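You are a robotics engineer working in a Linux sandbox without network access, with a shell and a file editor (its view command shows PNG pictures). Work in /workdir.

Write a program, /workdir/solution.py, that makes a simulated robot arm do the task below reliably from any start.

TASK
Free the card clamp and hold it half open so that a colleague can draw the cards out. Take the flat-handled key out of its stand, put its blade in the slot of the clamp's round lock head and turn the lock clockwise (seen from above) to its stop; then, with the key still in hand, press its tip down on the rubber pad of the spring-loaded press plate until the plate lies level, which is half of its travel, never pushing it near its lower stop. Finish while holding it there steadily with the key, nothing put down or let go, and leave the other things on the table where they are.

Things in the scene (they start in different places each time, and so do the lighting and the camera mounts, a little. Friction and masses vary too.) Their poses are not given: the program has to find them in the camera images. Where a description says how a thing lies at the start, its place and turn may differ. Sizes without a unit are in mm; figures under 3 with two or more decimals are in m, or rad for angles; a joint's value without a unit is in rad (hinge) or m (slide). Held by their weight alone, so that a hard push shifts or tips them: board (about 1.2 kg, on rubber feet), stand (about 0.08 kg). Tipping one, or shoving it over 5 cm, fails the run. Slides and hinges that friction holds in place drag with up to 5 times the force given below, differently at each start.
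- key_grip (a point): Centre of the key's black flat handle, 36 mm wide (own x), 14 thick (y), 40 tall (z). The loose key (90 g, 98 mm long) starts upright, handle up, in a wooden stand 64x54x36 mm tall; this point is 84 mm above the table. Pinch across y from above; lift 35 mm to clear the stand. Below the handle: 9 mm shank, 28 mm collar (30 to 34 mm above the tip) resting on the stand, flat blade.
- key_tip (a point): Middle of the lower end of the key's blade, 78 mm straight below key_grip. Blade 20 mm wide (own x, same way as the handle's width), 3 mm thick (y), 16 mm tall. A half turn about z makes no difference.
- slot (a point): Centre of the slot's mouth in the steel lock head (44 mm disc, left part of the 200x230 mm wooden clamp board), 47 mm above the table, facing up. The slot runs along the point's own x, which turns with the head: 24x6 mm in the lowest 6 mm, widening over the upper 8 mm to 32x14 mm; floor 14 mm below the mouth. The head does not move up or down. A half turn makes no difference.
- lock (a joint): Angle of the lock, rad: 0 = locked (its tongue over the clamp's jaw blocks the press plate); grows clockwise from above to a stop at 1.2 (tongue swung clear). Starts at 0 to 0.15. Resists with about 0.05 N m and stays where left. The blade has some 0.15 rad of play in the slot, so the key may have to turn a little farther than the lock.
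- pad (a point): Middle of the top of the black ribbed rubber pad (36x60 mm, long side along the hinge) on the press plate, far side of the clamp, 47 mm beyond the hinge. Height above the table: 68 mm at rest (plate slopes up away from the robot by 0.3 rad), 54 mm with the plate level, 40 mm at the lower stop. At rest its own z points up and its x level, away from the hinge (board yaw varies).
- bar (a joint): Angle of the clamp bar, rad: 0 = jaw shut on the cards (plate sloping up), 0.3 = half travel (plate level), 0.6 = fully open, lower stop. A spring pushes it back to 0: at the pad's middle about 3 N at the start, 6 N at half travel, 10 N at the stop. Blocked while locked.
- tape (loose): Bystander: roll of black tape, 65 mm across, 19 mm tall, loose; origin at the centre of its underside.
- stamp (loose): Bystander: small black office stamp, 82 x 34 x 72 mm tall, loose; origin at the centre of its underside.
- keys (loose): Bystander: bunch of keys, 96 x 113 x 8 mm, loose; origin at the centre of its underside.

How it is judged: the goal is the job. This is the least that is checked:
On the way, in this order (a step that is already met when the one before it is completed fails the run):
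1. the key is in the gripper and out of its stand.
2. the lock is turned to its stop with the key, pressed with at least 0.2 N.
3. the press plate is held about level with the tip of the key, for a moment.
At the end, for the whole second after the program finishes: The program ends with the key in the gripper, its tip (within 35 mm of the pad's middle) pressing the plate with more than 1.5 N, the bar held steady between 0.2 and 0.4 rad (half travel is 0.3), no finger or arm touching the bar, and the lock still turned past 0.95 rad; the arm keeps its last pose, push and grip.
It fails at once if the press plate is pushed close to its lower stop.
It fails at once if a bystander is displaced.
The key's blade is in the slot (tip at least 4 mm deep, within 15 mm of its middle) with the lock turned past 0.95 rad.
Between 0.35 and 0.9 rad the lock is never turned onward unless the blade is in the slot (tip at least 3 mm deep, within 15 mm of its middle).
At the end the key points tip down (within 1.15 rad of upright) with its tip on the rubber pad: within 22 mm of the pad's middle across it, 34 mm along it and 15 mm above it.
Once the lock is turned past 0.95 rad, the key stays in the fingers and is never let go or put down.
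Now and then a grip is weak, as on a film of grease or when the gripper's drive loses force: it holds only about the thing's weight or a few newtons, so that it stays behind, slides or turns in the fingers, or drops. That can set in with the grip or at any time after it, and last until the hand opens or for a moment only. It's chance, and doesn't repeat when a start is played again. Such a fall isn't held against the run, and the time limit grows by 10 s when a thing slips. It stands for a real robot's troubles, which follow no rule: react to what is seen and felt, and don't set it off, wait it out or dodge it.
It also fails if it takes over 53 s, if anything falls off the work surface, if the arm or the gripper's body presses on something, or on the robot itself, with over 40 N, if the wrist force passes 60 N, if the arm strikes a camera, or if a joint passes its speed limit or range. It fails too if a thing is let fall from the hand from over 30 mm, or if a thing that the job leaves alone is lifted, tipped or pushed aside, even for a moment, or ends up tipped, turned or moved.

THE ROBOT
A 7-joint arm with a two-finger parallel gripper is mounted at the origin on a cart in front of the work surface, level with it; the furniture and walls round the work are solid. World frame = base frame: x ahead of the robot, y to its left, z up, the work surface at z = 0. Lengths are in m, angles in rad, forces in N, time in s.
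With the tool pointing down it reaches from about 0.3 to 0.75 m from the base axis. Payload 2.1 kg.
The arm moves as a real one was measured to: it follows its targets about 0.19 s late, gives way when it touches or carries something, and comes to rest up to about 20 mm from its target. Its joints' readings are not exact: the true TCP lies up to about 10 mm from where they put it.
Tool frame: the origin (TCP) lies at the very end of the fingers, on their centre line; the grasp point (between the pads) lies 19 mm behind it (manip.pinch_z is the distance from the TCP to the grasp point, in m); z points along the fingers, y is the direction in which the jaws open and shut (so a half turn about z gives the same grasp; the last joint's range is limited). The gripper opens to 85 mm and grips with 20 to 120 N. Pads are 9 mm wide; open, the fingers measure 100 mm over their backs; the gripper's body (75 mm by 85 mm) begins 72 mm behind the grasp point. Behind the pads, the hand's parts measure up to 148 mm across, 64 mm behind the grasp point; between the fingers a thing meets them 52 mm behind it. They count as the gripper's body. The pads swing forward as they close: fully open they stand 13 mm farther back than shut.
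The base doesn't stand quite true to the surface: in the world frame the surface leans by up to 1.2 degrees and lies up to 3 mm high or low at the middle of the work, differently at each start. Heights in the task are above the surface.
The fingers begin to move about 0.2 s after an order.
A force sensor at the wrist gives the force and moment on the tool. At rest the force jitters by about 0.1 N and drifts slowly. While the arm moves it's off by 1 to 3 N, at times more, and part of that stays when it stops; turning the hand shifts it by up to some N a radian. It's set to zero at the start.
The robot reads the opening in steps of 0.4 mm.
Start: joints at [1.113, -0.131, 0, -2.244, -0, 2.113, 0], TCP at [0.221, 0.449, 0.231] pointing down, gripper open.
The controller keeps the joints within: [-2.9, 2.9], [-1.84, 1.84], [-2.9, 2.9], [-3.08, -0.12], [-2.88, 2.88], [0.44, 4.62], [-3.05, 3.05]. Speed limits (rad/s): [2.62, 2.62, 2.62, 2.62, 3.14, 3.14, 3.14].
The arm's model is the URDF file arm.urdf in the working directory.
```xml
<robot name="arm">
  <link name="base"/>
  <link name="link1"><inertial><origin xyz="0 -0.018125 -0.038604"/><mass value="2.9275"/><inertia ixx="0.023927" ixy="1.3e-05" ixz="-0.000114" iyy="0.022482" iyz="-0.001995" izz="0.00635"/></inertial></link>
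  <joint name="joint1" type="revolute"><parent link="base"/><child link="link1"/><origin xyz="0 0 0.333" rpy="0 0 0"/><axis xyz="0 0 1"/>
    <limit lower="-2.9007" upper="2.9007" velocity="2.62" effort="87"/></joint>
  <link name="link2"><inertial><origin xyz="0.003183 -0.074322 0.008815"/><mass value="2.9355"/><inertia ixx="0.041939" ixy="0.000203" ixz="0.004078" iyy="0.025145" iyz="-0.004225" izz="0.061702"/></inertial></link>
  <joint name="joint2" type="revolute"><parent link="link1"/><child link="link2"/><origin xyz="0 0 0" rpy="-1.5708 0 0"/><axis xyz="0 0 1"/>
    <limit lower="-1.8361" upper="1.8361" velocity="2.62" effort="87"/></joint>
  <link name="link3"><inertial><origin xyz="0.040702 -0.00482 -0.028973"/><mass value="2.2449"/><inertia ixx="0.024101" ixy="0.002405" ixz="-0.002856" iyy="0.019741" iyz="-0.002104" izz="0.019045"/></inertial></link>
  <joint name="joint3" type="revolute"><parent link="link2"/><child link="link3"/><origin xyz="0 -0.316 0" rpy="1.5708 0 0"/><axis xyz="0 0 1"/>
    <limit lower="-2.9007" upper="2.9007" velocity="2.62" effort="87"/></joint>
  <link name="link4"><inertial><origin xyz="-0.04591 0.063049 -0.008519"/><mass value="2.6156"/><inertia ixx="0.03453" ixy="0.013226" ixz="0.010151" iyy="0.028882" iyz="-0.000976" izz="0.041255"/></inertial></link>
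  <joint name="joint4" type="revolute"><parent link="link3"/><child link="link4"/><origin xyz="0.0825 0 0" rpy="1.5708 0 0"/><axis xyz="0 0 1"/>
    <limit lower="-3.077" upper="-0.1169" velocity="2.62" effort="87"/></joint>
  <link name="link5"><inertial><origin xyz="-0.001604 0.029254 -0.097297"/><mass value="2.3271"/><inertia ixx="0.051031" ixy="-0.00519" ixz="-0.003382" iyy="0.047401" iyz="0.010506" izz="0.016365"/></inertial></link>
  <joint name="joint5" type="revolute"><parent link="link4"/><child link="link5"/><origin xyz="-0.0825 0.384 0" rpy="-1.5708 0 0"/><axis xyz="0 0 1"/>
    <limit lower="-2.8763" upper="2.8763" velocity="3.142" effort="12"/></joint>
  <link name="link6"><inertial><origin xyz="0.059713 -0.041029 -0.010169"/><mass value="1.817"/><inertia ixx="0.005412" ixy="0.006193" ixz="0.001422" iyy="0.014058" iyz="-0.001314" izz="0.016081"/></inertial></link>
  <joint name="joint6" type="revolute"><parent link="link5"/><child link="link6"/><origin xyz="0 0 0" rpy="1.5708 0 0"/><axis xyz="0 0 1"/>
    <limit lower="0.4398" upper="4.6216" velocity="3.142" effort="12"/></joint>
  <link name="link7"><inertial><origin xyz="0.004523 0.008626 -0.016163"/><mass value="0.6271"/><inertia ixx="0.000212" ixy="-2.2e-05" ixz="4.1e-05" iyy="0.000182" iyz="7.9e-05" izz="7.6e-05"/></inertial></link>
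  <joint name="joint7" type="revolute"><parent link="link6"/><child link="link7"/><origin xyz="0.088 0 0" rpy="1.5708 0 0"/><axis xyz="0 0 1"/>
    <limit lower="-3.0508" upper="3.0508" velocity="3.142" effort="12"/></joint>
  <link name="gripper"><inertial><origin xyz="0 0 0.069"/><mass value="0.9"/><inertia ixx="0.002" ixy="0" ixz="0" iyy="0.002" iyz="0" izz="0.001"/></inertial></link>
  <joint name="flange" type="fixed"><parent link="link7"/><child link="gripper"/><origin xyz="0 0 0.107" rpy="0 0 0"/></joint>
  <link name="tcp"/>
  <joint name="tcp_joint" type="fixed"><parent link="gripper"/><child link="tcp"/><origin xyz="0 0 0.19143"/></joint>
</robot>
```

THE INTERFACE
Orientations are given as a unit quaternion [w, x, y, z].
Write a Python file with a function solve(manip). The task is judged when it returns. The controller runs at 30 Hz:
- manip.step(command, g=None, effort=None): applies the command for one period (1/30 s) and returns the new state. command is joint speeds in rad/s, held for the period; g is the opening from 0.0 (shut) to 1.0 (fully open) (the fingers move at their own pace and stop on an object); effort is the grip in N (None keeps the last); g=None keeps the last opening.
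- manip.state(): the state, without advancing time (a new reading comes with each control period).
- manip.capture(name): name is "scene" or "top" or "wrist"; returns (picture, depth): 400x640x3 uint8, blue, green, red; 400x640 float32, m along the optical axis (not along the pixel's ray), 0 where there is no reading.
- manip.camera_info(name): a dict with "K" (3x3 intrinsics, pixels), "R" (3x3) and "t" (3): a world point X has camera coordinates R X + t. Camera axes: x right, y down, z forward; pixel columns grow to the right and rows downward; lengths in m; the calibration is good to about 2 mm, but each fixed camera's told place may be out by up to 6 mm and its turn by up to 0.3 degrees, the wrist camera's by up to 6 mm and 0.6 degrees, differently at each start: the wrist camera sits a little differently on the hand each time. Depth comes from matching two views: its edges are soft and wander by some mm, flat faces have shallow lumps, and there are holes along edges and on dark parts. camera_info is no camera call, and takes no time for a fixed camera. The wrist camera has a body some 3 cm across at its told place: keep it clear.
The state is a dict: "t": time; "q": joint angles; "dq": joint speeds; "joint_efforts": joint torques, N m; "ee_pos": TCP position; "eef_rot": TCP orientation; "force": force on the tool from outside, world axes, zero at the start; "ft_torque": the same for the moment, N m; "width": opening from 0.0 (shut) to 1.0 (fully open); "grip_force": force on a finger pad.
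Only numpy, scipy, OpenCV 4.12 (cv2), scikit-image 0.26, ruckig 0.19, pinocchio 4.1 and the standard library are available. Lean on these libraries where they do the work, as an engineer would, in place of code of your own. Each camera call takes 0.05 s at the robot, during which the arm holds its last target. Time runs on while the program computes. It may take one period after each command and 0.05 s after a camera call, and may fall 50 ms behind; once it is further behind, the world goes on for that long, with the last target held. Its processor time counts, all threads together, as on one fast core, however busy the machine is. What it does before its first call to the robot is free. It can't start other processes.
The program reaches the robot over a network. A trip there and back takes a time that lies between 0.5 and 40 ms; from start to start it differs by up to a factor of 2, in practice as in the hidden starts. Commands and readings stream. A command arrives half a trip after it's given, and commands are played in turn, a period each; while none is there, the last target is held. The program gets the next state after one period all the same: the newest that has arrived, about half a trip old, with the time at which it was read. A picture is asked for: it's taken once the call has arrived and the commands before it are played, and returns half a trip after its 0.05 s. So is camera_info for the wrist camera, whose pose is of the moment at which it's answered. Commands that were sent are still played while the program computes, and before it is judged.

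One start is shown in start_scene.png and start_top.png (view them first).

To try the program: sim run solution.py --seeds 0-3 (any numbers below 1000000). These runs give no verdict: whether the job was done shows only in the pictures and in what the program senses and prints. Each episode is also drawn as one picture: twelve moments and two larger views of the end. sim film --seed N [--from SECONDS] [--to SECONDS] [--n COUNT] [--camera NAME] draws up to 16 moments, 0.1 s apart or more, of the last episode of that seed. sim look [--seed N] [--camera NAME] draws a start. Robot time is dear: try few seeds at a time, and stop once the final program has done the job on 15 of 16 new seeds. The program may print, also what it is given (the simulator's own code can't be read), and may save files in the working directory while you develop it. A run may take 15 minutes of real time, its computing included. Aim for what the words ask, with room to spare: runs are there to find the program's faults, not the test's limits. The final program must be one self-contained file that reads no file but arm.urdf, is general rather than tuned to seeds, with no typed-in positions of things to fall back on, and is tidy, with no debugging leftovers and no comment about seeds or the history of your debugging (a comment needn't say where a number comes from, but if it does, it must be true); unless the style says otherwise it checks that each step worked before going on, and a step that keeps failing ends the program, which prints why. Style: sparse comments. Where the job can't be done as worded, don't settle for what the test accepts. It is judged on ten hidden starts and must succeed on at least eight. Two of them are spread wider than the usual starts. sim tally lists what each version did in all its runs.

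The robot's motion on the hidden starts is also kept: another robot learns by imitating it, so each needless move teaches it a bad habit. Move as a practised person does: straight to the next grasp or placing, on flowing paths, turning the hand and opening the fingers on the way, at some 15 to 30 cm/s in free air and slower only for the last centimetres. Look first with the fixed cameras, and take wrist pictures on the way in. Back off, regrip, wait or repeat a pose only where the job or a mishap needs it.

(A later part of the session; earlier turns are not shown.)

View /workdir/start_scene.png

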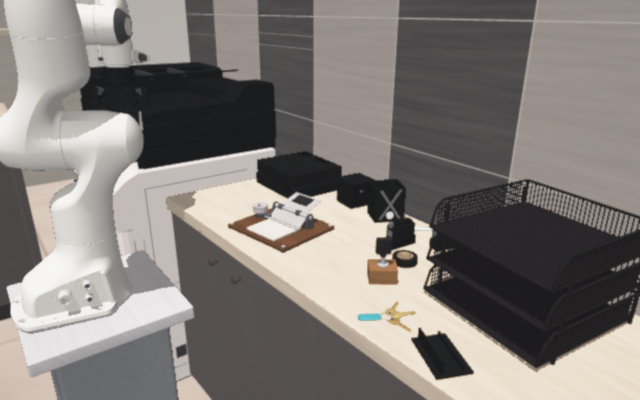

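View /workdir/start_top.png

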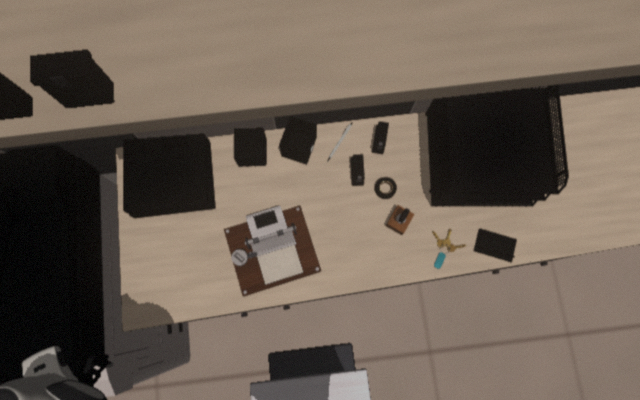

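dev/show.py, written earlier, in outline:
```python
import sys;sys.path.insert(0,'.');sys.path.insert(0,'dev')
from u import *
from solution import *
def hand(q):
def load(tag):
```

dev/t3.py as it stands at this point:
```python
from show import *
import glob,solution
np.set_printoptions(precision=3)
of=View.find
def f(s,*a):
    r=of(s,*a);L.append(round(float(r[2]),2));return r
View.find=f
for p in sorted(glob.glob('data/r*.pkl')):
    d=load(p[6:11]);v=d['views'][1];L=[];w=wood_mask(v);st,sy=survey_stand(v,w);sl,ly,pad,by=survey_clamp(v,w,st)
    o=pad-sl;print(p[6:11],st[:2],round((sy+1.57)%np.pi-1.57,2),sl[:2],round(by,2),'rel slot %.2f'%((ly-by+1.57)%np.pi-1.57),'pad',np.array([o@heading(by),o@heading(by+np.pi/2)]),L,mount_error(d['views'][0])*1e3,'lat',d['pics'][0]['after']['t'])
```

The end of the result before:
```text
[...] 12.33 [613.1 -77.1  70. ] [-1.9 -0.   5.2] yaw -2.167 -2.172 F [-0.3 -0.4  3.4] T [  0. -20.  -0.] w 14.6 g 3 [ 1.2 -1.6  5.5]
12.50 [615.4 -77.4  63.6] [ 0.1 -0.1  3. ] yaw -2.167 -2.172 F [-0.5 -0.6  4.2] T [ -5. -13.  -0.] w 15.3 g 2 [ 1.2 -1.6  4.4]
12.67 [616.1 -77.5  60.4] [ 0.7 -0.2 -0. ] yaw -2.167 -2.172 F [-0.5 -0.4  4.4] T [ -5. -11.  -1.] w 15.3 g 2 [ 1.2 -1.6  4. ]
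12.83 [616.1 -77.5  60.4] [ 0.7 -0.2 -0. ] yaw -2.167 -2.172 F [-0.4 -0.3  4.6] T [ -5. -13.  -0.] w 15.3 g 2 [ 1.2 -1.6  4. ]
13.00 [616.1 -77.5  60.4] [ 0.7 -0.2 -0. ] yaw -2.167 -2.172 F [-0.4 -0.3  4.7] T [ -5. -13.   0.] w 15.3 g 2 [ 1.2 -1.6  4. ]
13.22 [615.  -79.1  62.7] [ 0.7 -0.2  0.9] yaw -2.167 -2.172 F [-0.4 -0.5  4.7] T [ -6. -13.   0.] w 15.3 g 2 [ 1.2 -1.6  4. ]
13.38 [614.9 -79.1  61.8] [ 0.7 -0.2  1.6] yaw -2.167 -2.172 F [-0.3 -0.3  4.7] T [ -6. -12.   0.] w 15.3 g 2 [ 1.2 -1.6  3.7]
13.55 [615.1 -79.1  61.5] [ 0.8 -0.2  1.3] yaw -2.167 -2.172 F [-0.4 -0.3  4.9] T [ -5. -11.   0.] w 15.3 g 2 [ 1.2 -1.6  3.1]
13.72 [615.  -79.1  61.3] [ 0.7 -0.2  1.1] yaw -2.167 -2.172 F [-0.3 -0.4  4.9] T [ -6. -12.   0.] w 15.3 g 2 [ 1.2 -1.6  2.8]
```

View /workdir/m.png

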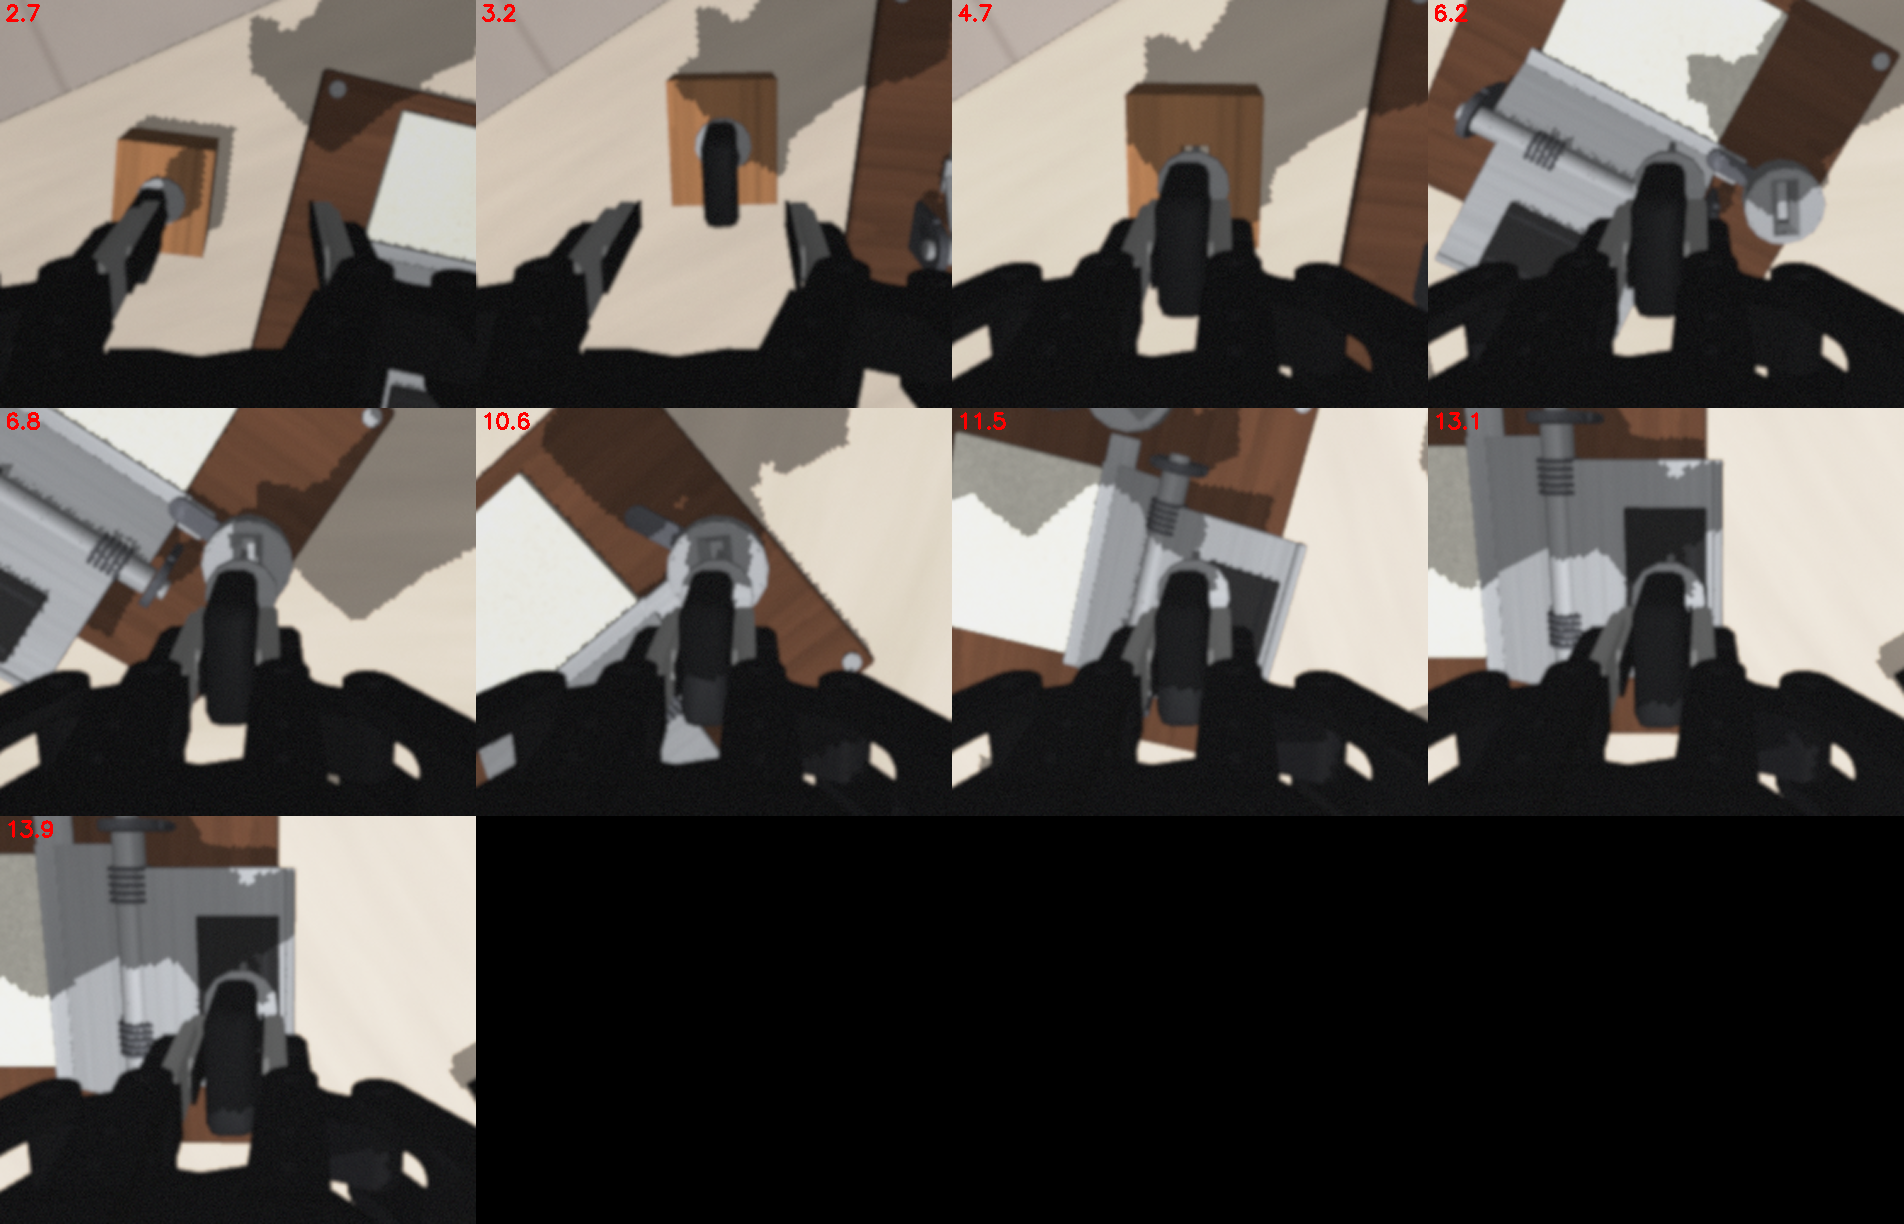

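```bash
cd /workdir; : > dev/fault.txt; cat solution.py; awk 'length>125' solution.py | wc -l
```

```text
"""Take the key from its stand, unlock the card clamp and hold its press plate level."""
from collections import deque

import cv2
import numpy as np
import pinocchio as pin
import ruckig
from scipy.optimize import least_squares
from scipy.special import expit

DT = 1 / 30
UP = np.array([0.0, 0.0, 1.0])

# Heights above the table and sizes, m.
STAND_TOP, HANDLE_TOP, KEY_GRIP, KEY_TIP = 0.036, 0.104, 0.084, 0.006
SLOT_MOUTH, SLOT_DEPTH = 0.047, 0.014
PAD_REST, PAD_LEVEL, PAD_ARM = 0.068, 0.054, 0.047
CARRY = 0.095
GRIP_TO_TIP, FULL_OPENING = KEY_GRIP - KEY_TIP, 0.085

GRIP_FORCE = 80.0
READY_OPENING, LOOSE_OPENING = 0.55, 0.3
TRIES = 5


class Failure(Exception):
    """The job cannot go on."""


class Dropped(Failure):
    """The key has left the fingers."""


def heading(yaw):
    return np.array([np.cos(yaw), np.sin(yaw), 0.0])


def bearing(point):
    return np.arctan2(point[1], point[0])


def nearest_half_turn(yaw, near):
    return near + (yaw - near + np.pi / 2) % np.pi - np.pi / 2


def hand_rotation(yaw, pitch):
    return pin.rpy.rpyToMatrix(np.pi, pitch, yaw)


# ---------------------------------------------------------------- vision

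def rectangle(x, y, length, width):
    return np.maximum(np.abs(x) - length / 2, np.abs(y) - width / 2)


def handle_shape(x, y):
    return rectangle(x, y, 0.036, 0.012)


def stand_shape(x, y):
    return rectangle(x, y, 0.064, 0.054)


def pad_shape(x, y):
    return rectangle(x, y, 0.035, 0.060)


def head_shape(x, y):
    return np.maximum(np.hypot(x, y) - 0.022, -rectangle(x, y, 0.029, 0.011))


def fit_plane(points, tolerances, plane=None):
    """Robust fit of z = a x + b y + c."""
    rows = np.c_[points[:, :2], np.ones(len(points))]
    if plane is None:
        plane = np.array([0.0, 0.0, np.median(points[:, 2])])
    for tolerance in tolerances:
        near = np.abs(rows @ plane - points[:, 2]) < tolerance
        plane = np.linalg.lstsq(rows[near], points[near, 2], rcond=None)[0]
    return plane


class View:
    """One picture as world points, with their heights above the table seen in it."""

    def __init__(self, picture, depth, intrinsics, camera, hand=None):
        self.picture, self.K, self.camera, self.hand = picture, intrinsics, camera, hand
        self.valid = depth > 0
        rows, cols = depth.shape
        u = np.float32((np.arange(cols) - intrinsics[0, 2]) / intrinsics[0, 0])
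        v = np.float32((np.arange(rows) - intrinsics[1, 2]) / intrinsics[1, 1])
        local = cv2.merge([depth * u, depth * v[:, None], depth])
        self.points = cv2.transform(local, camera.homogeneous[:3])
        sample = self.points[::6, ::6][self.valid[::6, ::6]]
        sample = sample[(np.abs(sample[:, 2]) < 0.03) & (sample[:, 0] > 0.3) & (np.abs(sample[:, 1]) < 0.55)]
        if len(sample) < 200:
            raise Failure("the table is not in view")
        self.table = fit_plane(sample, (0.012, 0.007, 0.004, 0.003))
        a, b, c = self.table
        self.height = cv2.transform(self.points, np.array([[-a, -b, 1.0, -c]]))

    def at_height(self, xy, height):
        return np.array([xy[0], xy[1], self.table @ [xy[0], xy[1], 1.0] + height])

    def rectify(self, image, centre, height, grid):
        """Resample an image on a level grid at the given height; zero outside the picture."""
        x, y = centre[0] + grid[0], centre[1] + grid[1]
        world = np.stack([x, y, self.table[0] * x + self.table[1] * y + self.table[2] + height], -1)
        pixel = (world - self.camera.translation) @ self.camera.rotation @ self.K.T
        return cv2.remap(image, np.float32(pixel[..., :2] / pixel[..., 2:]), None, cv2.INTER_LINEAR)

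    def face(self, height, drop):
        """+1 where a face at this height is seen, -1 where the view passes it, 0 where hidden."""
        known = self.valid & (self.height < height + 2 * drop)
        return np.clip((self.height - (height - drop)) * (2 / drop), -1, 1) * known

    def find(self, evidence, shape, size, height, near, reach, yaws):
        """Place, yaw and match (up to 1) of a level outline in an evidence image."""
        step, rim = 0.001, 0.005
        half, span = round((size + rim) / step), round(reach / step)
        grid = np.mgrid[-half - span:half + span + 1, -half - span:half + span + 1] * step
        patch = np.mgrid[-half:half + 1, -half:half + 1] * step
        seen = self.rectify(evidence, near, height, grid)

        def distance(x, y, yaw):
            c, s = np.cos(yaw), np.sin(yaw)
            return shape(c * x + s * y, c * y - s * x)

        best = None
        for yaw in yaws:
            d = distance(*patch, yaw)
            template = np.float32(np.where(d < 0, 1, -1) * (d < rim))
            _, score, _, (j, i) = cv2.minMaxLoc(cv2.matchTemplate(seen, template, cv2.TM_CCORR))
            score /= np.abs(template).sum()
            if best is None or score > best[0]:
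                best = score, (i - span) * step, (j - span) * step, yaw
        score, *pose = best
        used = (np.abs(distance(grid[0] - pose[0], grid[1] - pose[1], pose[2])) < 0.004) & (seen != 0)
        if used.sum() > 30:
            x, y, value = grid[0][used], grid[1][used], seen[used]
            pose = least_squares(
                lambda p: (2 * expit(-distance(x - p[0], y - p[1], p[2]) / 0.0006) - 1 - value) * np.abs(value),
                pose, x_scale=[1e-3, 1e-3, 0.05], xtol=1e-4, ftol=1e-3, max_nfev=8).x
        return self.at_height(near[:2] + pose[:2], height), pose[2], score


ALL_YAWS = np.linspace(0, np.pi, 12, endpoint=False)


def yaws_about(yaw):
    return yaw + np.array([-0.2, 0.0, 0.2])


def blobs(mask, smallest):
    count, labels, stats, _ = cv2.connectedComponentsWithStats(np.uint8(mask))
    order = 1 + np.argsort(-stats[1:count, cv2.CC_STAT_AREA])
    return [labels == i for i in order if stats[i, cv2.CC_STAT_AREA] >= smallest]


def bounding_rectangle(points):
    """Centre, long side, short side and yaw of the long side."""
    centre, (a, b), angle = cv2.minAreaRect(points[:, :2].copy())
    return np.array(centre), max(a, b), min(a, b), np.radians(angle) + (np.pi / 2 if b > a else 0)


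def wood_mask(view):
    colour = np.log(cv2.blur(view.picture, (2, 2)).astype(np.float32) + 6)
    redness = colour[..., 2] - colour[..., 0]
    x, y = view.points[..., 0], view.points[..., 1]
    work = view.valid & (x > 0.25) & (x < 0.85) & (np.abs(y) < 0.55)
    table = np.median(redness[work & (np.abs(view.height) < 0.004)])
    return work & (redness > table + 0.3)


def survey_stand(view, wood):
    for blob in blobs(wood & (np.abs(view.height - STAND_TOP) < 0.012), 80):
        centre, length, width, yaw = bounding_rectangle(view.points[blob])
        if abs(length - 0.064) < 0.02 and abs(width - 0.054) < 0.02:
            stand, yaw, _ = view.find(view.face(STAND_TOP, 0.014), stand_shape, 0.043, STAND_TOP,
                                      centre, 0.008, [yaw, yaw + np.pi / 2])
            return stand, yaw
    raise Failure("the key's stand was not found")


def survey_clamp(view, wood, stand):
    """The slot with its yaw, and the pad with the yaw of the board."""
    apart = np.linalg.norm(view.points[..., :2] - stand[:2], axis=-1) > 0.05
    parts = [view.points[b] for b in blobs(wood & apart & (view.height > 0.004) & (view.height < 0.025), 120)]
    if not parts:
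        raise Failure("the clamp board was not found")
    parts = [p for p in parts if np.linalg.norm(p.mean(0) - parts[0].mean(0)) < 0.22]
    centre, length, width, yaw = bounding_rectangle(np.vstack(parts))
    if abs(length - 0.23) > 0.025 or abs(width - 0.2) > 0.025:
        raise Failure("the clamp board was not recognised")
    raised = view.points[view.valid & (np.abs(view.height - PAD_REST) < 0.012)][:, :2] - centre
    plate = np.median(raised[np.linalg.norm(raised, axis=1) < 0.1], axis=0)
    yaw = nearest_half_turn(yaw + np.pi / 2, bearing(plate))

    grey = np.log(cv2.cvtColor(view.picture, cv2.COLOR_BGR2GRAY).astype(np.float32) + 6)
    around = view.rectify(grey, centre + plate, PAD_REST, np.mgrid[-25:26, -25:26] * 0.0015)
    dark, bright = np.percentile(around, [10, 90])
    darkness = np.float32(np.clip((dark + bright - 2 * grey) / (bright - dark), -1, 1))
    pad, _, pad_match = view.find(darkness, pad_shape, 0.035, PAD_REST, centre + plate, 0.025, [yaw])
    slot, slot_yaw, slot_match = view.find(view.face(SLOT_MOUTH, 0.006), head_shape, 0.022, SLOT_MOUTH,
                                           centre + 0.08 * heading(yaw + np.pi / 2)[:2], 0.035, ALL_YAWS)
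    if min(pad_match, slot_match) < 0.25:
        raise Failure("the lock head or the pad was not found")
    return slot, slot_yaw, pad, yaw


def mount_error(view):
    """Shift of the wrist camera's points, in the tool frame, read off the open finger pads."""
    near = np.linalg.norm(view.points - view.hand.translation, axis=-1) < 0.09
    near = cv2.erode(np.uint8(near & view.valid), np.ones((3, 3), np.uint8)) > 0
    points = (view.points[near] - view.hand.translation) @ view.hand.rotation
    points = points[(points[:, 2] > -0.04) & (np.abs(points[:, 0]) < 0.016)]
    inner, flank = [], []
    for side in (1, -1):
        finger = points[points[:, 1] * side > 0.03]
        if len(finger) < 60:
            raise Failure("the fingers are not seen by the wrist camera")
        across = finger[:, 1] * side
        inner.append(np.percentile(across, 10))
        flank.append(np.percentile(finger[across < inner[-1] + 0.004, 0], 15))
    return np.array([np.mean(flank) + 0.0045, (inner[0] - inner[1]) / 2, 0.0])


def key_in_hand(view):
    """Key tip in the tool frame and its lean in the fingers, from the handle's profile; None if absent."""
    points = (view.points[100:340, 240:360][view.valid[100:340, 240:360]] - view.hand.translation) @ view.hand.rotation
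    x, y, z = points.T
    profile = points[(np.abs(y) < 0.004) & (np.abs(x) < 0.045) & (z > -0.068) & (z < 0.04)][:, ::2]
    if len(profile) < 80:
        return None

    def distance(points, x, z, lean):
        dx, dz = points[:, 0] - x, points[:, 1] - z
        across, along = dx * np.cos(lean) - dz * np.sin(lean), dx * np.sin(lean) + dz * np.cos(lean)
        a, b = np.abs(across) - 0.015, np.abs(along) - 0.017
        rounded = np.hypot(np.maximum(a, 0), np.maximum(b, 0)) + np.minimum(np.maximum(a, b), 0) - 0.003
        return np.where(along < 0.015, rounded, 0.01)

    grid = np.float32(np.mgrid[-0.015:0.016:0.003, -0.046:0.018:0.003, -0.8:0.81:0.1].reshape(3, -1, 1))
    sample = np.float32(profile[::len(profile) // 80])
    cost = np.minimum(np.abs(distance(sample, *grid)), 0.004).sum(1)
    fit = least_squares(lambda p: distance(profile, *p), np.float64(grid[:, cost.argmin(), 0]), loss="cauchy",
                        f_scale=0.0007, x_scale=[1e-3, 1e-3, 0.03], ftol=1e-4, max_nfev=15)
    if np.sum(np.abs(fit.fun) < 0.0015) < 150 or abs(fit.x[2]) > 1.0:
        return None
    x, z, lean = fit.x
    return np.array([x + GRIP_TO_TIP * np.sin(lean), 0.0, z + GRIP_TO_TIP * np.cos(lean)]), lean


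def plate_slope(view, pad, board_yaw):
    """Rise of the press plate away from its hinge, rad."""
    low = view.valid & (view.height > 0.03) & (view.height < 0.078)
    offset = view.points[low] - pad
    out, along = offset @ heading(board_yaw), offset @ heading(board_yaw + np.pi / 2)
    rubber = (np.abs(out) < 0.013) & (np.abs(along) < 0.026)
    if rubber.sum() < 40:
        raise Failure("the press plate cannot be seen")
    return np.median(np.arctan2(view.height[low][rubber] - PAD_LEVEL, out[rubber] + PAD_ARM))


# ---------------------------------------------------------------- motion

class Arm:
    """Steers a point of the hand in (x, y, z, yaw, pitch) as a sum of overlapping jerk-limited strokes."""

    # Approximate impedance and friction of the servo, used as feedforward.
    TOOL_STIFFNESS = np.array([350.0] * 3 + [13.0] * 3)
    TOOL_DAMPING = np.array([37.0] * 3 + [2.0] * 3)
    JOINT_STIFFNESS = np.diag([40.0, 30, 50, 25, 35, 25, 10])
    JOINT_DAMPING = np.diag([4.0, 6, 5, 5, 3, 2, 1])
    FRICTION = np.array([1.0, 0.9, 0.0, 0.7, 0.5, 0.45, 0.35])
    TRIM_LIMIT = np.array([0.02] * 3 + [0.08] * 3)
    STEERED = [0, 1, 3, 4, 5, 6]
    DELAY = 3
    FIRM, YIELDING, FIRM_IN_HEIGHT = np.ones(6), np.zeros(6), np.eye(6)[2]

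    def __init__(self, manip):
        self.manip = manip
        self.model = pin.buildModelFromUrdf("arm.urdf")
        self.data = self.model.createData()
        self.tcp = self.model.getFrameId("tcp")
        self.state = manip.state()
        self.q_path = np.array(self.state["q"])
        self.q_sent = self.q_path.copy()
        self.dq_path, self.load, self.trim = np.zeros(7), np.zeros(7), np.zeros(6)
        self.opening, self.feedback, self.push, self.unsettled = 1.0, self.FIRM, 0.0, 0

        hand = self.hand()
        _, pitch, yaw = pin.rpy.matrixToRpy(hand.rotation)
        self.point = np.zeros(3)
        self.pose = np.r_[hand.translation, yaw, pitch]
        self.goal = self.pose.copy()
        self.strokes, self.clock, self.arrival = [], 0.0, 0.0
        self.recent = deque([hand] * (self.DELAY + 1), self.DELAY + 1)

        info = manip.camera_info("wrist")
        self.wrist_K = info["K"]
        self.mount = hand.inverse() * pin.SE3(info["R"], info["t"]).inverse()

    def hand(self, q=None):
        pin.framesForwardKinematics(self.model, self.data, np.asarray(self.state["q"] if q is None else q))
        return self.data.oMf[self.tcp].copy()

    @property
    def position(self):
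        return self.hand().act(self.point)

    @property
    def yaw(self):
        return nearest_half_turn(pin.rpy.matrixToRpy(self.hand().rotation)[2], self.pose[3])

    @property
    def gap(self):
        return self.state["width"] * FULL_OPENING

    @property
    def empty(self):
        return self.gap < 0.005

    @property
    def gripping(self):
        return self.state["grip_force"] > 0.7 * GRIP_FORCE

    def steer_point(self, point):
        shift = np.r_[hand_rotation(*self.pose[3:]) @ (point - self.point), 0, 0]
        self.pose, self.goal, self.point = self.pose + shift, self.goal + shift, point

    def aim(self, position, yaw=None, pitch=None, speed=0.28, turn=1.4):
        """Add a straight stroke from the present goal to a new one."""
        goal = np.r_[position, self.goal[3] if yaw is None else yaw, self.goal[4] if pitch is None else pitch]
        change = goal - self.goal
        length = np.linalg.norm(change[:3])
        plan = ruckig.InputParameter(3)
        plan.current_position = [length, abs(change[3]), abs(change[4])]
        plan.target_position = [0.0] * 3
        plan.max_velocity, plan.max_acceleration, plan.max_jerk = [speed, turn, 0.8], [0.7, 3.5, 2.0], [3.0, 20.0, 10.0]
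        plan.synchronization = ruckig.Synchronization.Phase
        path = ruckig.Trajectory(3)
        ruckig.Ruckig(3).calculate(plan, path)
        direction = np.r_[change[:3] / max(length, 1e-9), np.sign(change[3:])]
        self.strokes.append((self.clock, path, direction))
< truncated lines 346-380 >
...al.copy()
        for start, path, direction in self.strokes:
            self.pose -= np.array(path.at_time(self.clock - start)[0])[[0, 0, 0, 1, 2]] * direction
        rotation = hand_rotation(*self.pose[3:])
        self.servo(pin.SE3(rotation, self.pose[:3] - rotation @ self.point), np.linalg.norm((self.pose - before)[:3]) / DT)

    def servo(self, wanted, speed):
        def difference(a, b):
            return np.r_[a.translation - b.translation, pin.log3(a.rotation @ b.rotation.T)]

        q = self.q_path.copy()
        inverse = np.zeros((7, 6))
        for _ in range(2):
            jacobian = pin.computeFrameJacobian(self.model, self.data, q, self.tcp, pin.LOCAL_WORLD_ALIGNED)
            inverse[self.STEERED] = np.linalg.inv(jacobian[:, self.STEERED])
            q += inverse @ difference(wanted, self.hand(q))
        dq = (q - self.q_path) / DT
        ddq = (dq - self.dq_path) / DT
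        self.q_path, self.dq_path = q, dq

        self.recent.append(wanted)
        self.unsettled = max(self.unsettled - 1, 0)
        error = difference(self.recent[0], self.hand()) * self.feedback
        if not self.unsettled:
            self.trim = np.clip(self.trim + 2.5 * DT * error / (1 + (speed / 0.1) ** 2), -self.TRIM_LIMIT, self.TRIM_LIMIT)
        sliding = self.FRICTION * np.tanh((dq + 4 * inverse @ error) / 0.015)
        self.load += 0.4 * (sliding - self.push * jacobian[2] - self.load)

        stiffness = jacobian.T * self.TOOL_STIFFNESS @ jacobian + self.JOINT_STIFFNESS
        damping = jacobian.T * self.TOOL_DAMPING @ jacobian + self.JOINT_DAMPING
        torque = pin.crba(self.model, self.data, q) @ ddq + damping @ dq + self.load
        target = q + inverse @ (self.trim + 0.3 * error) + np.linalg.solve(stiffness, torque)
        command = np.clip((target - self.q_sent) / DT, -1.9, 1.9)
        self.q_sent += command * DT
        self.state = self.manip.step(command, self.opening, GRIP_FORCE)

    def look(self):
        before = self.state
        picture, depth = self.manip.capture("wrist")
        self.state = self.manip.state()
        self.unsettled = 5
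        # The picture dates from the start of the camera's 0.05 s.
        share = np.clip(1 - 0.05 / max(self.state["t"] - before["t"], 0.05), 0, 1)
        hand = self.hand(before["q"] + share * (self.state["q"] - before["q"]))
        return View(picture, depth, self.wrist_K, hand * self.mount, hand)

    def look_from_above(self):
        info = self.manip.camera_info("top")
        return View(*self.manip.capture("top"), info["K"], pin.SE3(info["R"], info["t"]).inverse())


# ---------------------------------------------------------------- the job

class Job:
    def __init__(self, arm, pinch):
        self.arm = arm
        self.usual_tip = np.array([0.0, 0.0, GRIP_TO_TIP - pinch])
        self.lean = 0.0
        arm.mount.translation = arm.mount.translation - mount_error(arm.look())
        view = arm.look_from_above()
        wood = wood_mask(view)
        self.stand, self.stand_yaw = survey_stand(view, wood)
        self.slot, self.slot_yaw, self.pad, self.board_yaw = survey_clamp(view, wood, self.stand)
        self.slot_to_pad = self.pad - self.slot

    def run(self):
        self.fetch_key()
        self.unlock()
        self.press_plate()

    def fetch_key(self):
        for _ in range(TRIES):
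            try:
                self.take_key()
                return self.carry_to_lock()
            except Dropped:
                self.say("the key has dropped, looking for it in its stand")
                self.arm.halt()
                self.arm.opening, self.arm.feedback = READY_OPENING, self.arm.FIRM
                self.arm.steer_point(self.usual_tip)
                self.arm.move(np.r_[self.arm.goal[:2], self.stand[2] + 0.055], pitch=0.0, overlap=0.3)
        raise Failure("the key keeps dropping")

    def unlock(self):
        locked_yaw = self.slot_yaw
        for _ in range(TRIES):
            self.insert_key()
            at_stop = self.turn_lock()
            self.draw_key(self.slot - SLOT_DEPTH * UP, SLOT_DEPTH, lift=0.05, renew_weak_grip=False)
            if self.carry_to_pad():
                turned = (locked_yaw - self.slot_yaw + 0.5) % np.pi - 0.5
                self.say(f"lock seen turned by {turned:.2f} rad")
                at_stop = at_stop and turned > 0.97
            if at_stop:
                return
            self.arm.move(self.pad + 0.025 * UP, speed=0.15, overlap=0.2)
            self.carry_to_lock()
        raise Failure("the lock does not reach its stop")

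    def say(self, text):
        print(f"{self.arm.state['t']:5.1f} s: {text}")

    def track_key(self, view):
        """Steer the key's tip as seen in the fingers; returns how far it has slipped."""
        seen = key_in_hand(view)
        if seen is None or self.arm.empty:
            raise Dropped("the key has dropped from the fingers")
        tip, self.lean = seen
        slip = np.linalg.norm((tip - self.arm.point) * [0.5, 0.0, 1.0])
        self.arm.steer_point(tip)
        return slip

    def find_slot(self, view, reach, yaws):
        slot, yaw, match = view.find(view.face(SLOT_MOUTH, 0.003), head_shape, 0.022, SLOT_MOUTH, self.slot, reach, yaws)
        if match < 0.3:
            return False
        self.slot, self.slot_yaw = slot, nearest_half_turn(yaw, self.slot_yaw)
        self.pad = view.at_height(slot + self.slot_to_pad, PAD_REST)
        return True

    def close_on_key(self):
        arm = self.arm
        arm.opening = 0.0
        arm.wait(0.9, lambda: arm.gripping)
        return 0.008 < arm.gap < 0.018

    def reach_for_key(self):
        """Fly to the key, correcting on the way in; returns its tip, or None if it is not seen."""
        arm = self.arm
        yaw = nearest_half_turn(self.stand_yaw, bearing(self.stand))
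        arm.move(self.stand + 0.055 * UP, yaw, 0.0, overlap=1.2)
        arm.opening = READY_OPENING
        arm.follow(0.45)
        view = arm.look()
        stand, yaw, match = view.find(view.face(STAND_TOP, 0.003), stand_shape, 0.043, STAND_TOP, self.stand, 0.035, [yaw])
        if match < 0.3:
            arm.follow()
            return None
        self.slot = self.slot + stand - self.stand
        self.stand, self.stand_yaw = stand, yaw
        arm.aim(np.r_[stand[:2], arm.goal[2]], yaw)
        arm.move(stand + (KEY_TIP - STAND_TOP) * UP, speed=0.11, until=lambda: arm.position[2] < stand[2] + 0.03)
        view = arm.look()
        top, yaw, match = view.find(view.face(HANDLE_TOP, 0.003), handle_shape, 0.02, HANDLE_TOP, stand, 0.012, yaws_about(yaw))
        if match < 0.3:
            arm.halt()
            return None
        seat = top - (HANDLE_TOP - KEY_TIP) * UP
        arm.move(seat, yaw, overlap=0.15)
        return seat

    def take_key(self):
        arm = self.arm
        arm.steer_point(self.usual_tip)
        for _ in range(3):
            seat = self.reach_for_key()
            if seat is None:
                continue
            if self.close_on_key():
                self.draw_key(seat, STAND_TOP - KEY_TIP, lift=CARRY - KEY_TIP, renew_weak_grip=True)
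                return self.say("key taken")
            arm.opening = READY_OPENING
            arm.wait(0.4)
        raise Failure("the key is not standing in its stand, or cannot be gripped there")

    def regrip(self, seat):
        """Rest the key on its seat, loosen the fingers round it and grip it afresh."""
        arm = self.arm
        self.say("the grip is weak, gripping again")
        arm.feedback = arm.FIRM_IN_HEIGHT
        if max(arm.position[2], arm.goal[2]) > seat[2] + 0.002:
            arm.move(np.r_[arm.goal[:2], seat[2] + 0.001], speed=0.06, overlap=0.15)
        arm.opening = LOOSE_OPENING
        arm.wait(0.7, lambda: arm.gap > 0.022)
        arm.feedback = arm.FIRM
        arm.steer_point(self.usual_tip)
        arm.move(seat, pitch=0.0, speed=0.08, overlap=0.1)
        self.lean = 0.0
        if not self.close_on_key():
            raise Failure("the key was lost while gripping it again")

    def draw_key(self, seat, depth, lift, renew_weak_grip):
        """Ease the key out of a hole, checking that it comes along; returns while still rising."""
        arm = self.arm

        def weak():
            return renew_weak_grip and not arm.gripping

        for _ in range(TRIES):
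            arm.move(np.r_[arm.goal[:2], seat[2] + 0.02], speed=0.1, until=lambda: weak() or arm.position[2] > seat[2] + 0.006)
            if not weak() and self.track_key(arm.look()) < 0.004 and not weak():
                arm.feedback = arm.FIRM
                arm.move(np.r_[arm.goal[:2], seat[2] + lift], speed=0.18, until=lambda: arm.pose[2] > seat[2] + depth + 0.005)
                return
            arm.halt()
            self.regrip(seat)
        raise Failure("the key keeps slipping in the fingers")

    def carry_to_lock(self):
        arm = self.arm
        # Of the two ways round, take the one that leaves the wrist room for the clockwise turn.
        roomy = bearing(self.slot) + 0.45
        self.slot_yaw = nearest_half_turn(self.slot_yaw, roomy)
        arm.move(self.slot + 0.042 * UP, self.slot_yaw, self.lean, overlap=0.5, until=lambda: arm.empty)
        for _ in range(TRIES):
            view = arm.look()
            self.track_key(view)
            if self.find_slot(view, 0.035, ALL_YAWS):
                self.slot_yaw = nearest_half_turn(self.slot_yaw, max(self.slot_yaw, roomy - 0.15))
                return
            arm.move(self.slot + 0.05 * UP + 0.025 * heading(arm.goal[3]))
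        raise Failure("the lock's slot was not found")

    def insert_key(self):
        arm = self.arm

        def floor():
            return self.slot - SLOT_DEPTH * UP

        def bottomed():
            low = arm.position[2] < floor()[2] + 0.004
            return arm.state["force"][2] > free + (2.0 if low else 7.0)

        for _ in range(TRIES):
            arm.move(self.slot + 0.02 * UP, self.slot_yaw, self.lean, speed=0.12, overlap=0.35)
            arm.move(floor() - 0.004 * UP, speed=0.04, until=lambda: arm.position[2] < self.slot[2] + 0.022)
            view = arm.look()
            if self.track_key(view) > 0.004:
                arm.halt()
                continue
            self.find_slot(view, 0.008, [self.slot_yaw])
            arm.move(floor() - 0.004 * UP, self.slot_yaw, self.lean, until=lambda: arm.position[2] < self.slot[2] + 0.004)
            free = arm.state["force"][2]
            touched = arm.follow(-0.3, bottomed)
            arm.halt()
            depth = self.slot[2] - arm.position[2]
            self.say(f"blade {1000 * depth:.0f} mm deep")
            if not touched:
                self.track_key(arm.look())
                depth = self.slot[2] - arm.position[2]
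            if depth > 0.01:
                if np.linalg.norm(arm.point - self.usual_tip) > 0.008 or not touched:
                    self.regrip(floor())
                return
        raise Failure("the blade does not enter the slot")

    def turn_lock(self):
        """Turn clockwise until the torque rises above the lock's drag; False if it never does."""
        arm = self.arm
        start, rest = arm.yaw, arm.state["ft_torque"][2]
        torques = []

        def at_stop():
            turned, torque = start - arm.yaw, arm.state["ft_torque"][2] - rest
            if turned > 0.95 and torques:
                return torque > np.percentile(torques, 70) + 0.15
            if turned > 0.4:
                torques.append(torque)
            return torque > 0.6

        def weak():
            # Late in the turn the fingers stay shut unless the key twists them apart.
            return arm.gap > 0.017 or (not arm.gripping and start - arm.yaw < 0.7)

        def interrupted():
            return at_stop() or weak()

        for _ in range(TRIES):
            if weak():
                self.regrip(self.slot - SLOT_DEPTH * UP)
            arm.feedback, arm.push = arm.YIELDING, 1.5
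            place = np.r_[arm.goal[:2], min(arm.goal[2], arm.position[2] - 0.001)]
            if start - arm.yaw < 0.9:
                arm.move(place, start - 1.05, turn=1.3, overlap=0.35, until=interrupted)
            arm.move(place, start - 1.85, turn=0.45, until=interrupted)
            felt = at_stop()
            done = felt or not weak()
            arm.halt()
            arm.push = 0.0
            if done:
                self.say(f"key turned by {start - arm.yaw:.2f} rad")
                # Ease off within the blade's play, so that it comes out freely.
                arm.move(place, arm.yaw + 0.16, overlap=0.3)
                return felt
        raise Failure("the grip is too weak to turn the lock")

    def carry_to_pad(self):
        """Returns whether the lock was seen on the way."""
        arm = self.arm
        # Parallel to the hinge the blade stands on its whole edge, and the slope cannot pivot it in the fingers.
        yaw = max(nearest_half_turn(self.board_yaw + np.pi / 2, arm.goal[3]), bearing(self.pad) - 2.7)
        arm.move(self.pad + 0.014 * UP, yaw, self.lean, speed=0.22, overlap=0.4, until=lambda: arm.empty)
        view = arm.look()
        self.track_key(view)
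        return self.find_slot(view, 0.01, ALL_YAWS)

    def press_plate(self):
        arm = self.arm
        travel = PAD_REST - PAD_LEVEL + 0.001
        outward = 0.002 * heading(self.board_yaw)
        pad = self.pad + outward
        arm.move(pad + 0.01 * UP, pitch=self.lean, speed=0.1, overlap=0.3)
        arm.move(pad + outward - travel * UP, speed=0.035, until=lambda: arm.position[2] < pad[2] + 0.006)
        free = arm.state["force"][2]

        def lean_on_plate():
            arm.push = np.interp(pad[2] - arm.pose[2], [-0.003, 0.002, travel], [0.0, 2.5, 4.5])
            if arm.position[2] < pad[2] + 0.002:
                arm.feedback = arm.FIRM_IN_HEIGHT
            return arm.empty or arm.state["force"][2] - free > 14.0

        for _ in range(2 * TRIES):
            if arm.follow(-0.25, lean_on_plate) and not arm.empty:
                raise Failure("the press plate is blocked")
            arm.feedback = arm.YIELDING
            arm.wait(0.2, lambda: arm.empty)
            view = arm.look()
            self.track_key(view)
            slope, load = plate_slope(view, pad, self.board_yaw), arm.state["force"][2] - free
            self.say(f"plate {slope:+.3f} rad from level, pressed with {load:.1f} N")
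            if abs(slope) < 0.045 and load > 2.0:
                return
            if abs(self.lean) > 0.6 or arm.point[2] < 0.025:
                raise Failure("the key has slipped too far to press with")
            arm.aim(np.r_[arm.goal[:2], arm.position[2] - PAD_ARM * np.sin(slope)], speed=0.035)
        raise Failure("the plate cannot be held level")


def solve(manip):
    arm = Arm(manip)
    try:
        Job(arm, manip.pinch_z).run()
    except Failure as failure:
        arm.halt()
        print(f"Stopped: {failure}.")
3
```

```bash
cd /workdir; python - <<'E'
s=open('solution.py').read()
def rep(a,b):
    global s
    assert s.count(a)==1,(a,s.count(a));s=s.replace(a,b)
rep("def fit_plane(points, tolerances, plane=None):","def fit_plane(points, tolerances):")
rep("""    if plane is None:
        plane = np""","""    plane = np""")
rep("# Heights above the table and sizes, m.","# Heights above the table and sizes, m. A key's seat is where its tip rests, in the stand or the slot.")
rep("""        view = arm.look_from_above()
        wood = wood_mask(view)
        self.stand, self.stand_yaw = survey_stand(view, wood)
        self.slot, self.slot_yaw, self.pad, self.board_yaw = survey_clamp(view, wood, self.stand)
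        self.slot_to_pad = self.pad - self.slot

    def run(self):
""","""
    def run(self):
        self.survey()
""")
rep("""    def fetch_key(self):
        for _ in range(TRIES):
            try:
                self.take_key()
                return self.carry_to_lock()
            except Dropped:
                self.say("the key has dropped, looking for it in its stand")
                self.arm.halt()
                self.arm.opening, self.arm.feedback = READY_OPENING, self.arm.FIRM
                self.arm.steer_point(self.usual_tip)
                self.arm.move(np.r_[self.arm.goal[:2], self.stand[2] + 0.055], pitch=0.0, overlap=0.3)
""","""    def survey(self):
        for tries_left in reversed(range(TRIES)):
            try:
                view = self.arm.look_from_above()
                wood = wood_mask(view)
                self.stand, self.stand_yaw = survey_stand(view, wood)
                self.slot, self.slot_yaw, self.pad, self.board_yaw = survey_clamp(view, wood, self.stand)
                self.slot_to_pad = self.pad - self.slot
                return
            except Failure:
                if not tries_left:
                    raise

    def fetch_key(self):
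        arm = self.arm
        for _ in range(TRIES):
            try:
                self.take_key()
                self.carry_to_lock()
                return
            except Dropped:
                self.say("the key has dropped, looking for it in its stand")
                arm.halt()
                arm.opening, arm.feedback = READY_OPENING, arm.FIRM
                arm.steer_point(self.usual_tip)
                arm.move(np.r_[arm.goal[:2], self.stand[2] + 0.055], pitch=0.0, overlap=0.3)
""")
rep("""                return self.say("key taken")
""","""                self.say("key taken")
                return
""")
rep("returns how far it has slipped.","returns its shift since last seen, in the tool frame.")
rep("slip = np.linalg.norm((tip - self.arm.point) * [0.5, 0.0, 1.0])","slip = tip - self.arm.point")
rep("""            arm.move(np.r_[arm.goal[:2], seat[2] + 0.02], speed=0.1, until=lambda: weak() or arm.position[2] > seat[2] + 0.006)
            if not weak() and self.track_key(arm.look()) < 0.004 and not weak():
                arm.feedback = arm.FIRM
                arm.move(np.r_[arm.goal[:2], seat[2] + lift], speed=0.18, until=lambda: arm.pose[2] > seat[2] + depth + 0.005)
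""","""            arm.move(np.r_[arm.goal[:2], seat[2] + 0.02], speed=0.1,
                     until=lambda: weak() or arm.position[2] > seat[2] + 0.006)
            sideways, _, behind = self.track_key(arm.look())
            if behind < 0.004 and abs(sideways) < 0.012 and not weak():
                arm.feedback = arm.FIRM
                arm.move(np.r_[arm.goal[:2], seat[2] + lift], speed=0.18,
                         until=lambda: arm.pose[2] > seat[2] + depth + 0.005)
""")
rep("if self.track_key(view) > 0.004:","if np.linalg.norm(self.track_key(view)) > 0.004:")
rep("""            if weak():
                self.regrip""","""            if arm.gap > 0.017:
                arm.move(arm.goal[:3], arm.yaw + 0.3, overlap=0.1)
                self.regrip(self.slot - SLOT_DEPTH * UP)
            elif weak():
                self.regrip""")
rep("""        top, yaw, match = view.find(view.face(HANDLE_TOP, 0.003), handle_shape, 0.02, HANDLE_TOP, stand, 0.012, yaws_about(yaw))
""","""        top, yaw, match = view.find(view.face(HANDLE_TOP, 0.003), handle_shape, 0.02, HANDLE_TOP,
                                    stand, 0.012, yaw + np.array([-0.2, 0.0, 0.2]))
""")
rep("""def yaws_about(yaw):
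    return yaw + np.array([-0.2, 0.0, 0.2])


""","")
rep("""ALL_YAWS = np.linspace(0, np.pi, 12, endpoint=False)


""","")
rep("UP = np.array([0.0, 0.0, 1.0])\n","UP = np.array([0.0, 0.0, 1.0])\nALL_YAWS = np.linspace(0, np.pi, 12, endpoint=False)\n")
rep("    FIRM, YIELDING,","    # Which of the tool's six axes are corrected by feedback.\n    FIRM, YIELDING,")
rep("""        for _ in range(3):
            seat""","""        for _ in range(TRIES):
            seat""")
open('solution.py','w').write(s)
E
cat > dev/t4.py <<'E'
from show import *
import glob,solution
ob=solution.bounding_rectangle
def f(p):
    r=ob(p);L.append((round(r[1]*1e3),round(r[2]*1e3)));return r
solution.bounding_rectangle=f
for p in sorted(glob.glob('data/r*.pkl')):
    d=load(p[6:11]);v=d['views'][1];o=[]
    for gain in (1,.45,1.5):
        L=[];w=solution.View(np.uint8(np.clip(v.picture*float(gain),0,255)),d['pics'][1]['dp'],v.K,v.camera)
        try:m=wood_mask(w);survey_clamp(w,m,survey_stand(w,m)[0])
        except Failure as e:L.append(e)
        o.append(L)
    print(o)
E
python dev/t4.py
```

```text
[[(64, 56), (227, 195)], [(64, 56), (226, 195)], [(64, 56), (229, 199)]]
[[(59, 53), (224, 193)], [(59, 53), (223, 193)], [(60, 54), (226, 196)]]
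[[(54, 38), (225, 193)], [(52, 37), (223, 193)], [(60, 54), (225, 193)]]
[[(64, 54), (226, 194)], [(64, 53), (226, 193)], [(65, 54), (228, 197)]]
[[(60, 53), (221, 192)], [(62, 52), (220, 189)], [(63, 53), (224, 195)]]
[[(63, 55), (228, 197)], [(63, 55), (227, 197)], [(63, 55), (230, 199)]]
[[(62, 54), (226, 195)], [(61, 55), (224, 194)], [(64, 59), (231, 199)]]
[[(65, 52), (225, 196)], [(64, 52), (224, 195)], [(65, 53), (228, 198)]]
[[(66, 52), (224, 193)], [(65, 52), (224, 193)], [(66, 52), (225, 193)]]
[[(62, 54), (224, 194)], [(62, 54), (224, 193)], [(63, 56), (227, 199)]]
[[(63, 53), (224, 196)], [(63, 53), (224, 195)], [(64, 53), (228, 200)]]
[[(59, 56), (221, 190)], [(59, 56), (220, 186)], [(62, 56), (226, 196)]]
[[(58, 55), (223, 193)], [(60, 29), Failure("the key's stand was not found")], [(58, 55), (224, 194)]]
[[(62, 53), (227, 195)], [(62, 53), (226, 195)], [(62, 53), (227, 197)]]
[[(62, 54), (226, 195)], [(62, 54), (225, 195)], [(63, 55), (227, 196)]]
[[(57, 54), (226, 196)], [(57, 54), (226, 196)], [(57, 55), (228, 197)]]
[[(59, 56), (224, 193)], [(59, 56), (223, 193)], [(61, 57), (225, 195)]]
[[(62, 57), (225, 195)], [(61, 57), (224, 194)], [(64, 58), (230, 199)]]
[[(62, 53), (225, 195)], [(61, 54), (225, 195)], [(63, 53), (228, 197)]]
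[[(64, 52), (225, 194)], [(62, 52), (225, 194)], [(64, 53), (228, 198)]]
[[(63, 54), (226, 195)], [(62, 54), (225, 194)], [(63, 54), (227, 196)]]
```

```bash
cd /workdir; python - <<'E'
s=open('solution.py').read()
def rep(a,b):
    global s
    assert s.count(a)==1,(a,s.count(a));s=s.replace(a,b)
i=s.index("def survey_stand");j=s.index("def survey_clamp")
s=s[:i]+'''def survey_stand(view, wood):
    for blob in blobs(wood & (np.abs(view.height - STAND_TOP) < 0.012), 40)[:4]:
        stand, yaw, match = view.find(view.face(STAND_TOP, 0.014), stand_shape, 0.043, STAND_TOP,
                                      view.points[blob].mean(0), 0.025, ALL_YAWS)
        if match > 0.45:
            return stand, yaw
    raise Failure("the key's stand was not found")


'''+s[j:]
rep("""        stand, yaw, match = view.find(view.face(STAND_TOP, 0.003), stand_shape, 0.043, STAND_TOP, self.stand, 0.035, [yaw])
""","""        stand, yaw, match = view.find(view.face(STAND_TOP, 0.003), stand_shape, 0.043, STAND_TOP, self.stand, 0.035,
                                      [yaw, nearest_half_turn(yaw + np.pi / 2, bearing(self.stand))])
""")
open('solution.py','w').write(s)
E
cat > dev/t4.py <<'E'
from show import *
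import glob,solution
of=View.find
def f(s,*a):
    r=of(s,*a);L.append(round(float(r[2]),2));return r
View.find=f
for p in sorted(glob.glob('data/r*.pkl')):
    d=load(p[6:11]);v=d['views'][1];o=[]
    for gain in (1,.45):
        L=[];w=solution.View(np.uint8(np.clip(v.picture*float(gain),0,255)),d['pics'][1]['dp'],v.K,v.camera)
        st,y=survey_stand(w,wood_mask(w));o+=[L,round((y+1.57)%np.pi-1.57,2)]
    v=d['views'][2];L=[]
    r=[v.find(v.face(STAND_TOP,.003),stand_shape,.043,STAND_TOP,st,.035,[k]) for k in (y,y+np.pi/2)]
    print(o,L,round((r[0][1]+1.57)%np.pi-1.57,2),(r[0][0]-st)*1e3)
E
python dev/t4.py
```

```text
[[0.65], np.float64(0.27), [0.65], np.float64(0.27)] [0.67, 0.48] 0.27 [-6.26 -9.35  6.84]
[[0.7], np.float64(-0.31), [0.7], np.float64(-0.31)] [0.61, 0.47] -0.26 [-3.2  -8.65  3.79]
[[0.69], np.float64(0.5), [0.69], np.float64(0.5)] [0.65, 0.46] 0.54 [ 3.49 -6.23 -1.81]
[[0.67], np.float64(-0.62), [0.67], np.float64(-0.62)] [0.64, 0.48] -0.64 [  4.19 -12.29   5.63]
[[0.7], np.float64(-0.49), [0.7], np.float64(-0.49)] [0.68, 0.5] -0.51 [ -0.85 -12.48  -0.75]
[[0.69], np.float64(-0.25), [0.69], np.float64(-0.24)] [0.65, 0.51] -0.3 [ 1.56 -5.15  5.94]
[[0.63], np.float64(0.2), [0.63], np.float64(0.2)] [0.68, 0.48] 0.17 [-1.63 -9.13 -0.82]
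[[0.7], np.float64(-0.56), [0.7], np.float64(-0.56)] [0.64, 0.48] -0.61 [ 0.52 -6.49  4.17]
[[0.68], np.float64(-0.26), [0.68], np.float64(-0.26)] [0.7, 0.51] -0.26 [ 2.35 -8.29  7.74]
[[0.65], np.float64(0.32), [0.65], np.float64(0.32)] [0.68, 0.47] 0.3 [  4.69 -13.61   5.99]
[[0.66], np.float64(-0.27), [0.66], np.float64(-0.27)] [0.69, 0.51] -0.29 [  6.52 -18.18   9.8 ]
[[0.65], np.float64(0.2), [0.65], np.float64(0.2)] [0.66, 0.5] 0.19 [  4.13 -14.23   1.77]
[[0.7], np.float64(-0.03), [0.7], np.float64(-0.03)] [0.56, 0.49] -0.08 [  5.   -10.79  10.25]
[[0.72], np.float64(-0.08), [0.72], np.float64(-0.08)] [0.68, 0.49] -0.06 [11.36 -8.81  2.19]
[[0.66], np.float64(0.3), [0.66], np.float64(0.29)] [0.65, 0.48] 0.34 [ 1.68 -6.77  4.87]
[[0.64], np.float64(0.84), [0.64], np.float64(0.84)] [0.67, 0.49] 0.85 [ 4.1  -4.76  5.92]
[[0.63], np.float64(-0.03), [0.63], np.float64(-0.03)] [0.63, 0.52] -0.01 [  2.27 -17.43   6.72]
[[0.62], np.float64(0.68), [0.62], np.float64(0.68)] [0.65, 0.48] 0.68 [  5.49 -19.45   9.85]
[[0.68], np.float64(0.27), [0.69], np.float64(0.28)] [0.67, 0.48] 0.25 [ 4.31 -5.81 -2.35]
[[0.69], np.float64(-0.74), [0.69], np.float64(-0.74)] [0.58, 0.46] -0.75 [ 10.04 -10.68  -0.98]
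[[0.66], np.float64(0.18), [0.66], np.float64(0.18)] [0.66, 0.49] 0.18 [ 2.96 -3.78 10.48]
```

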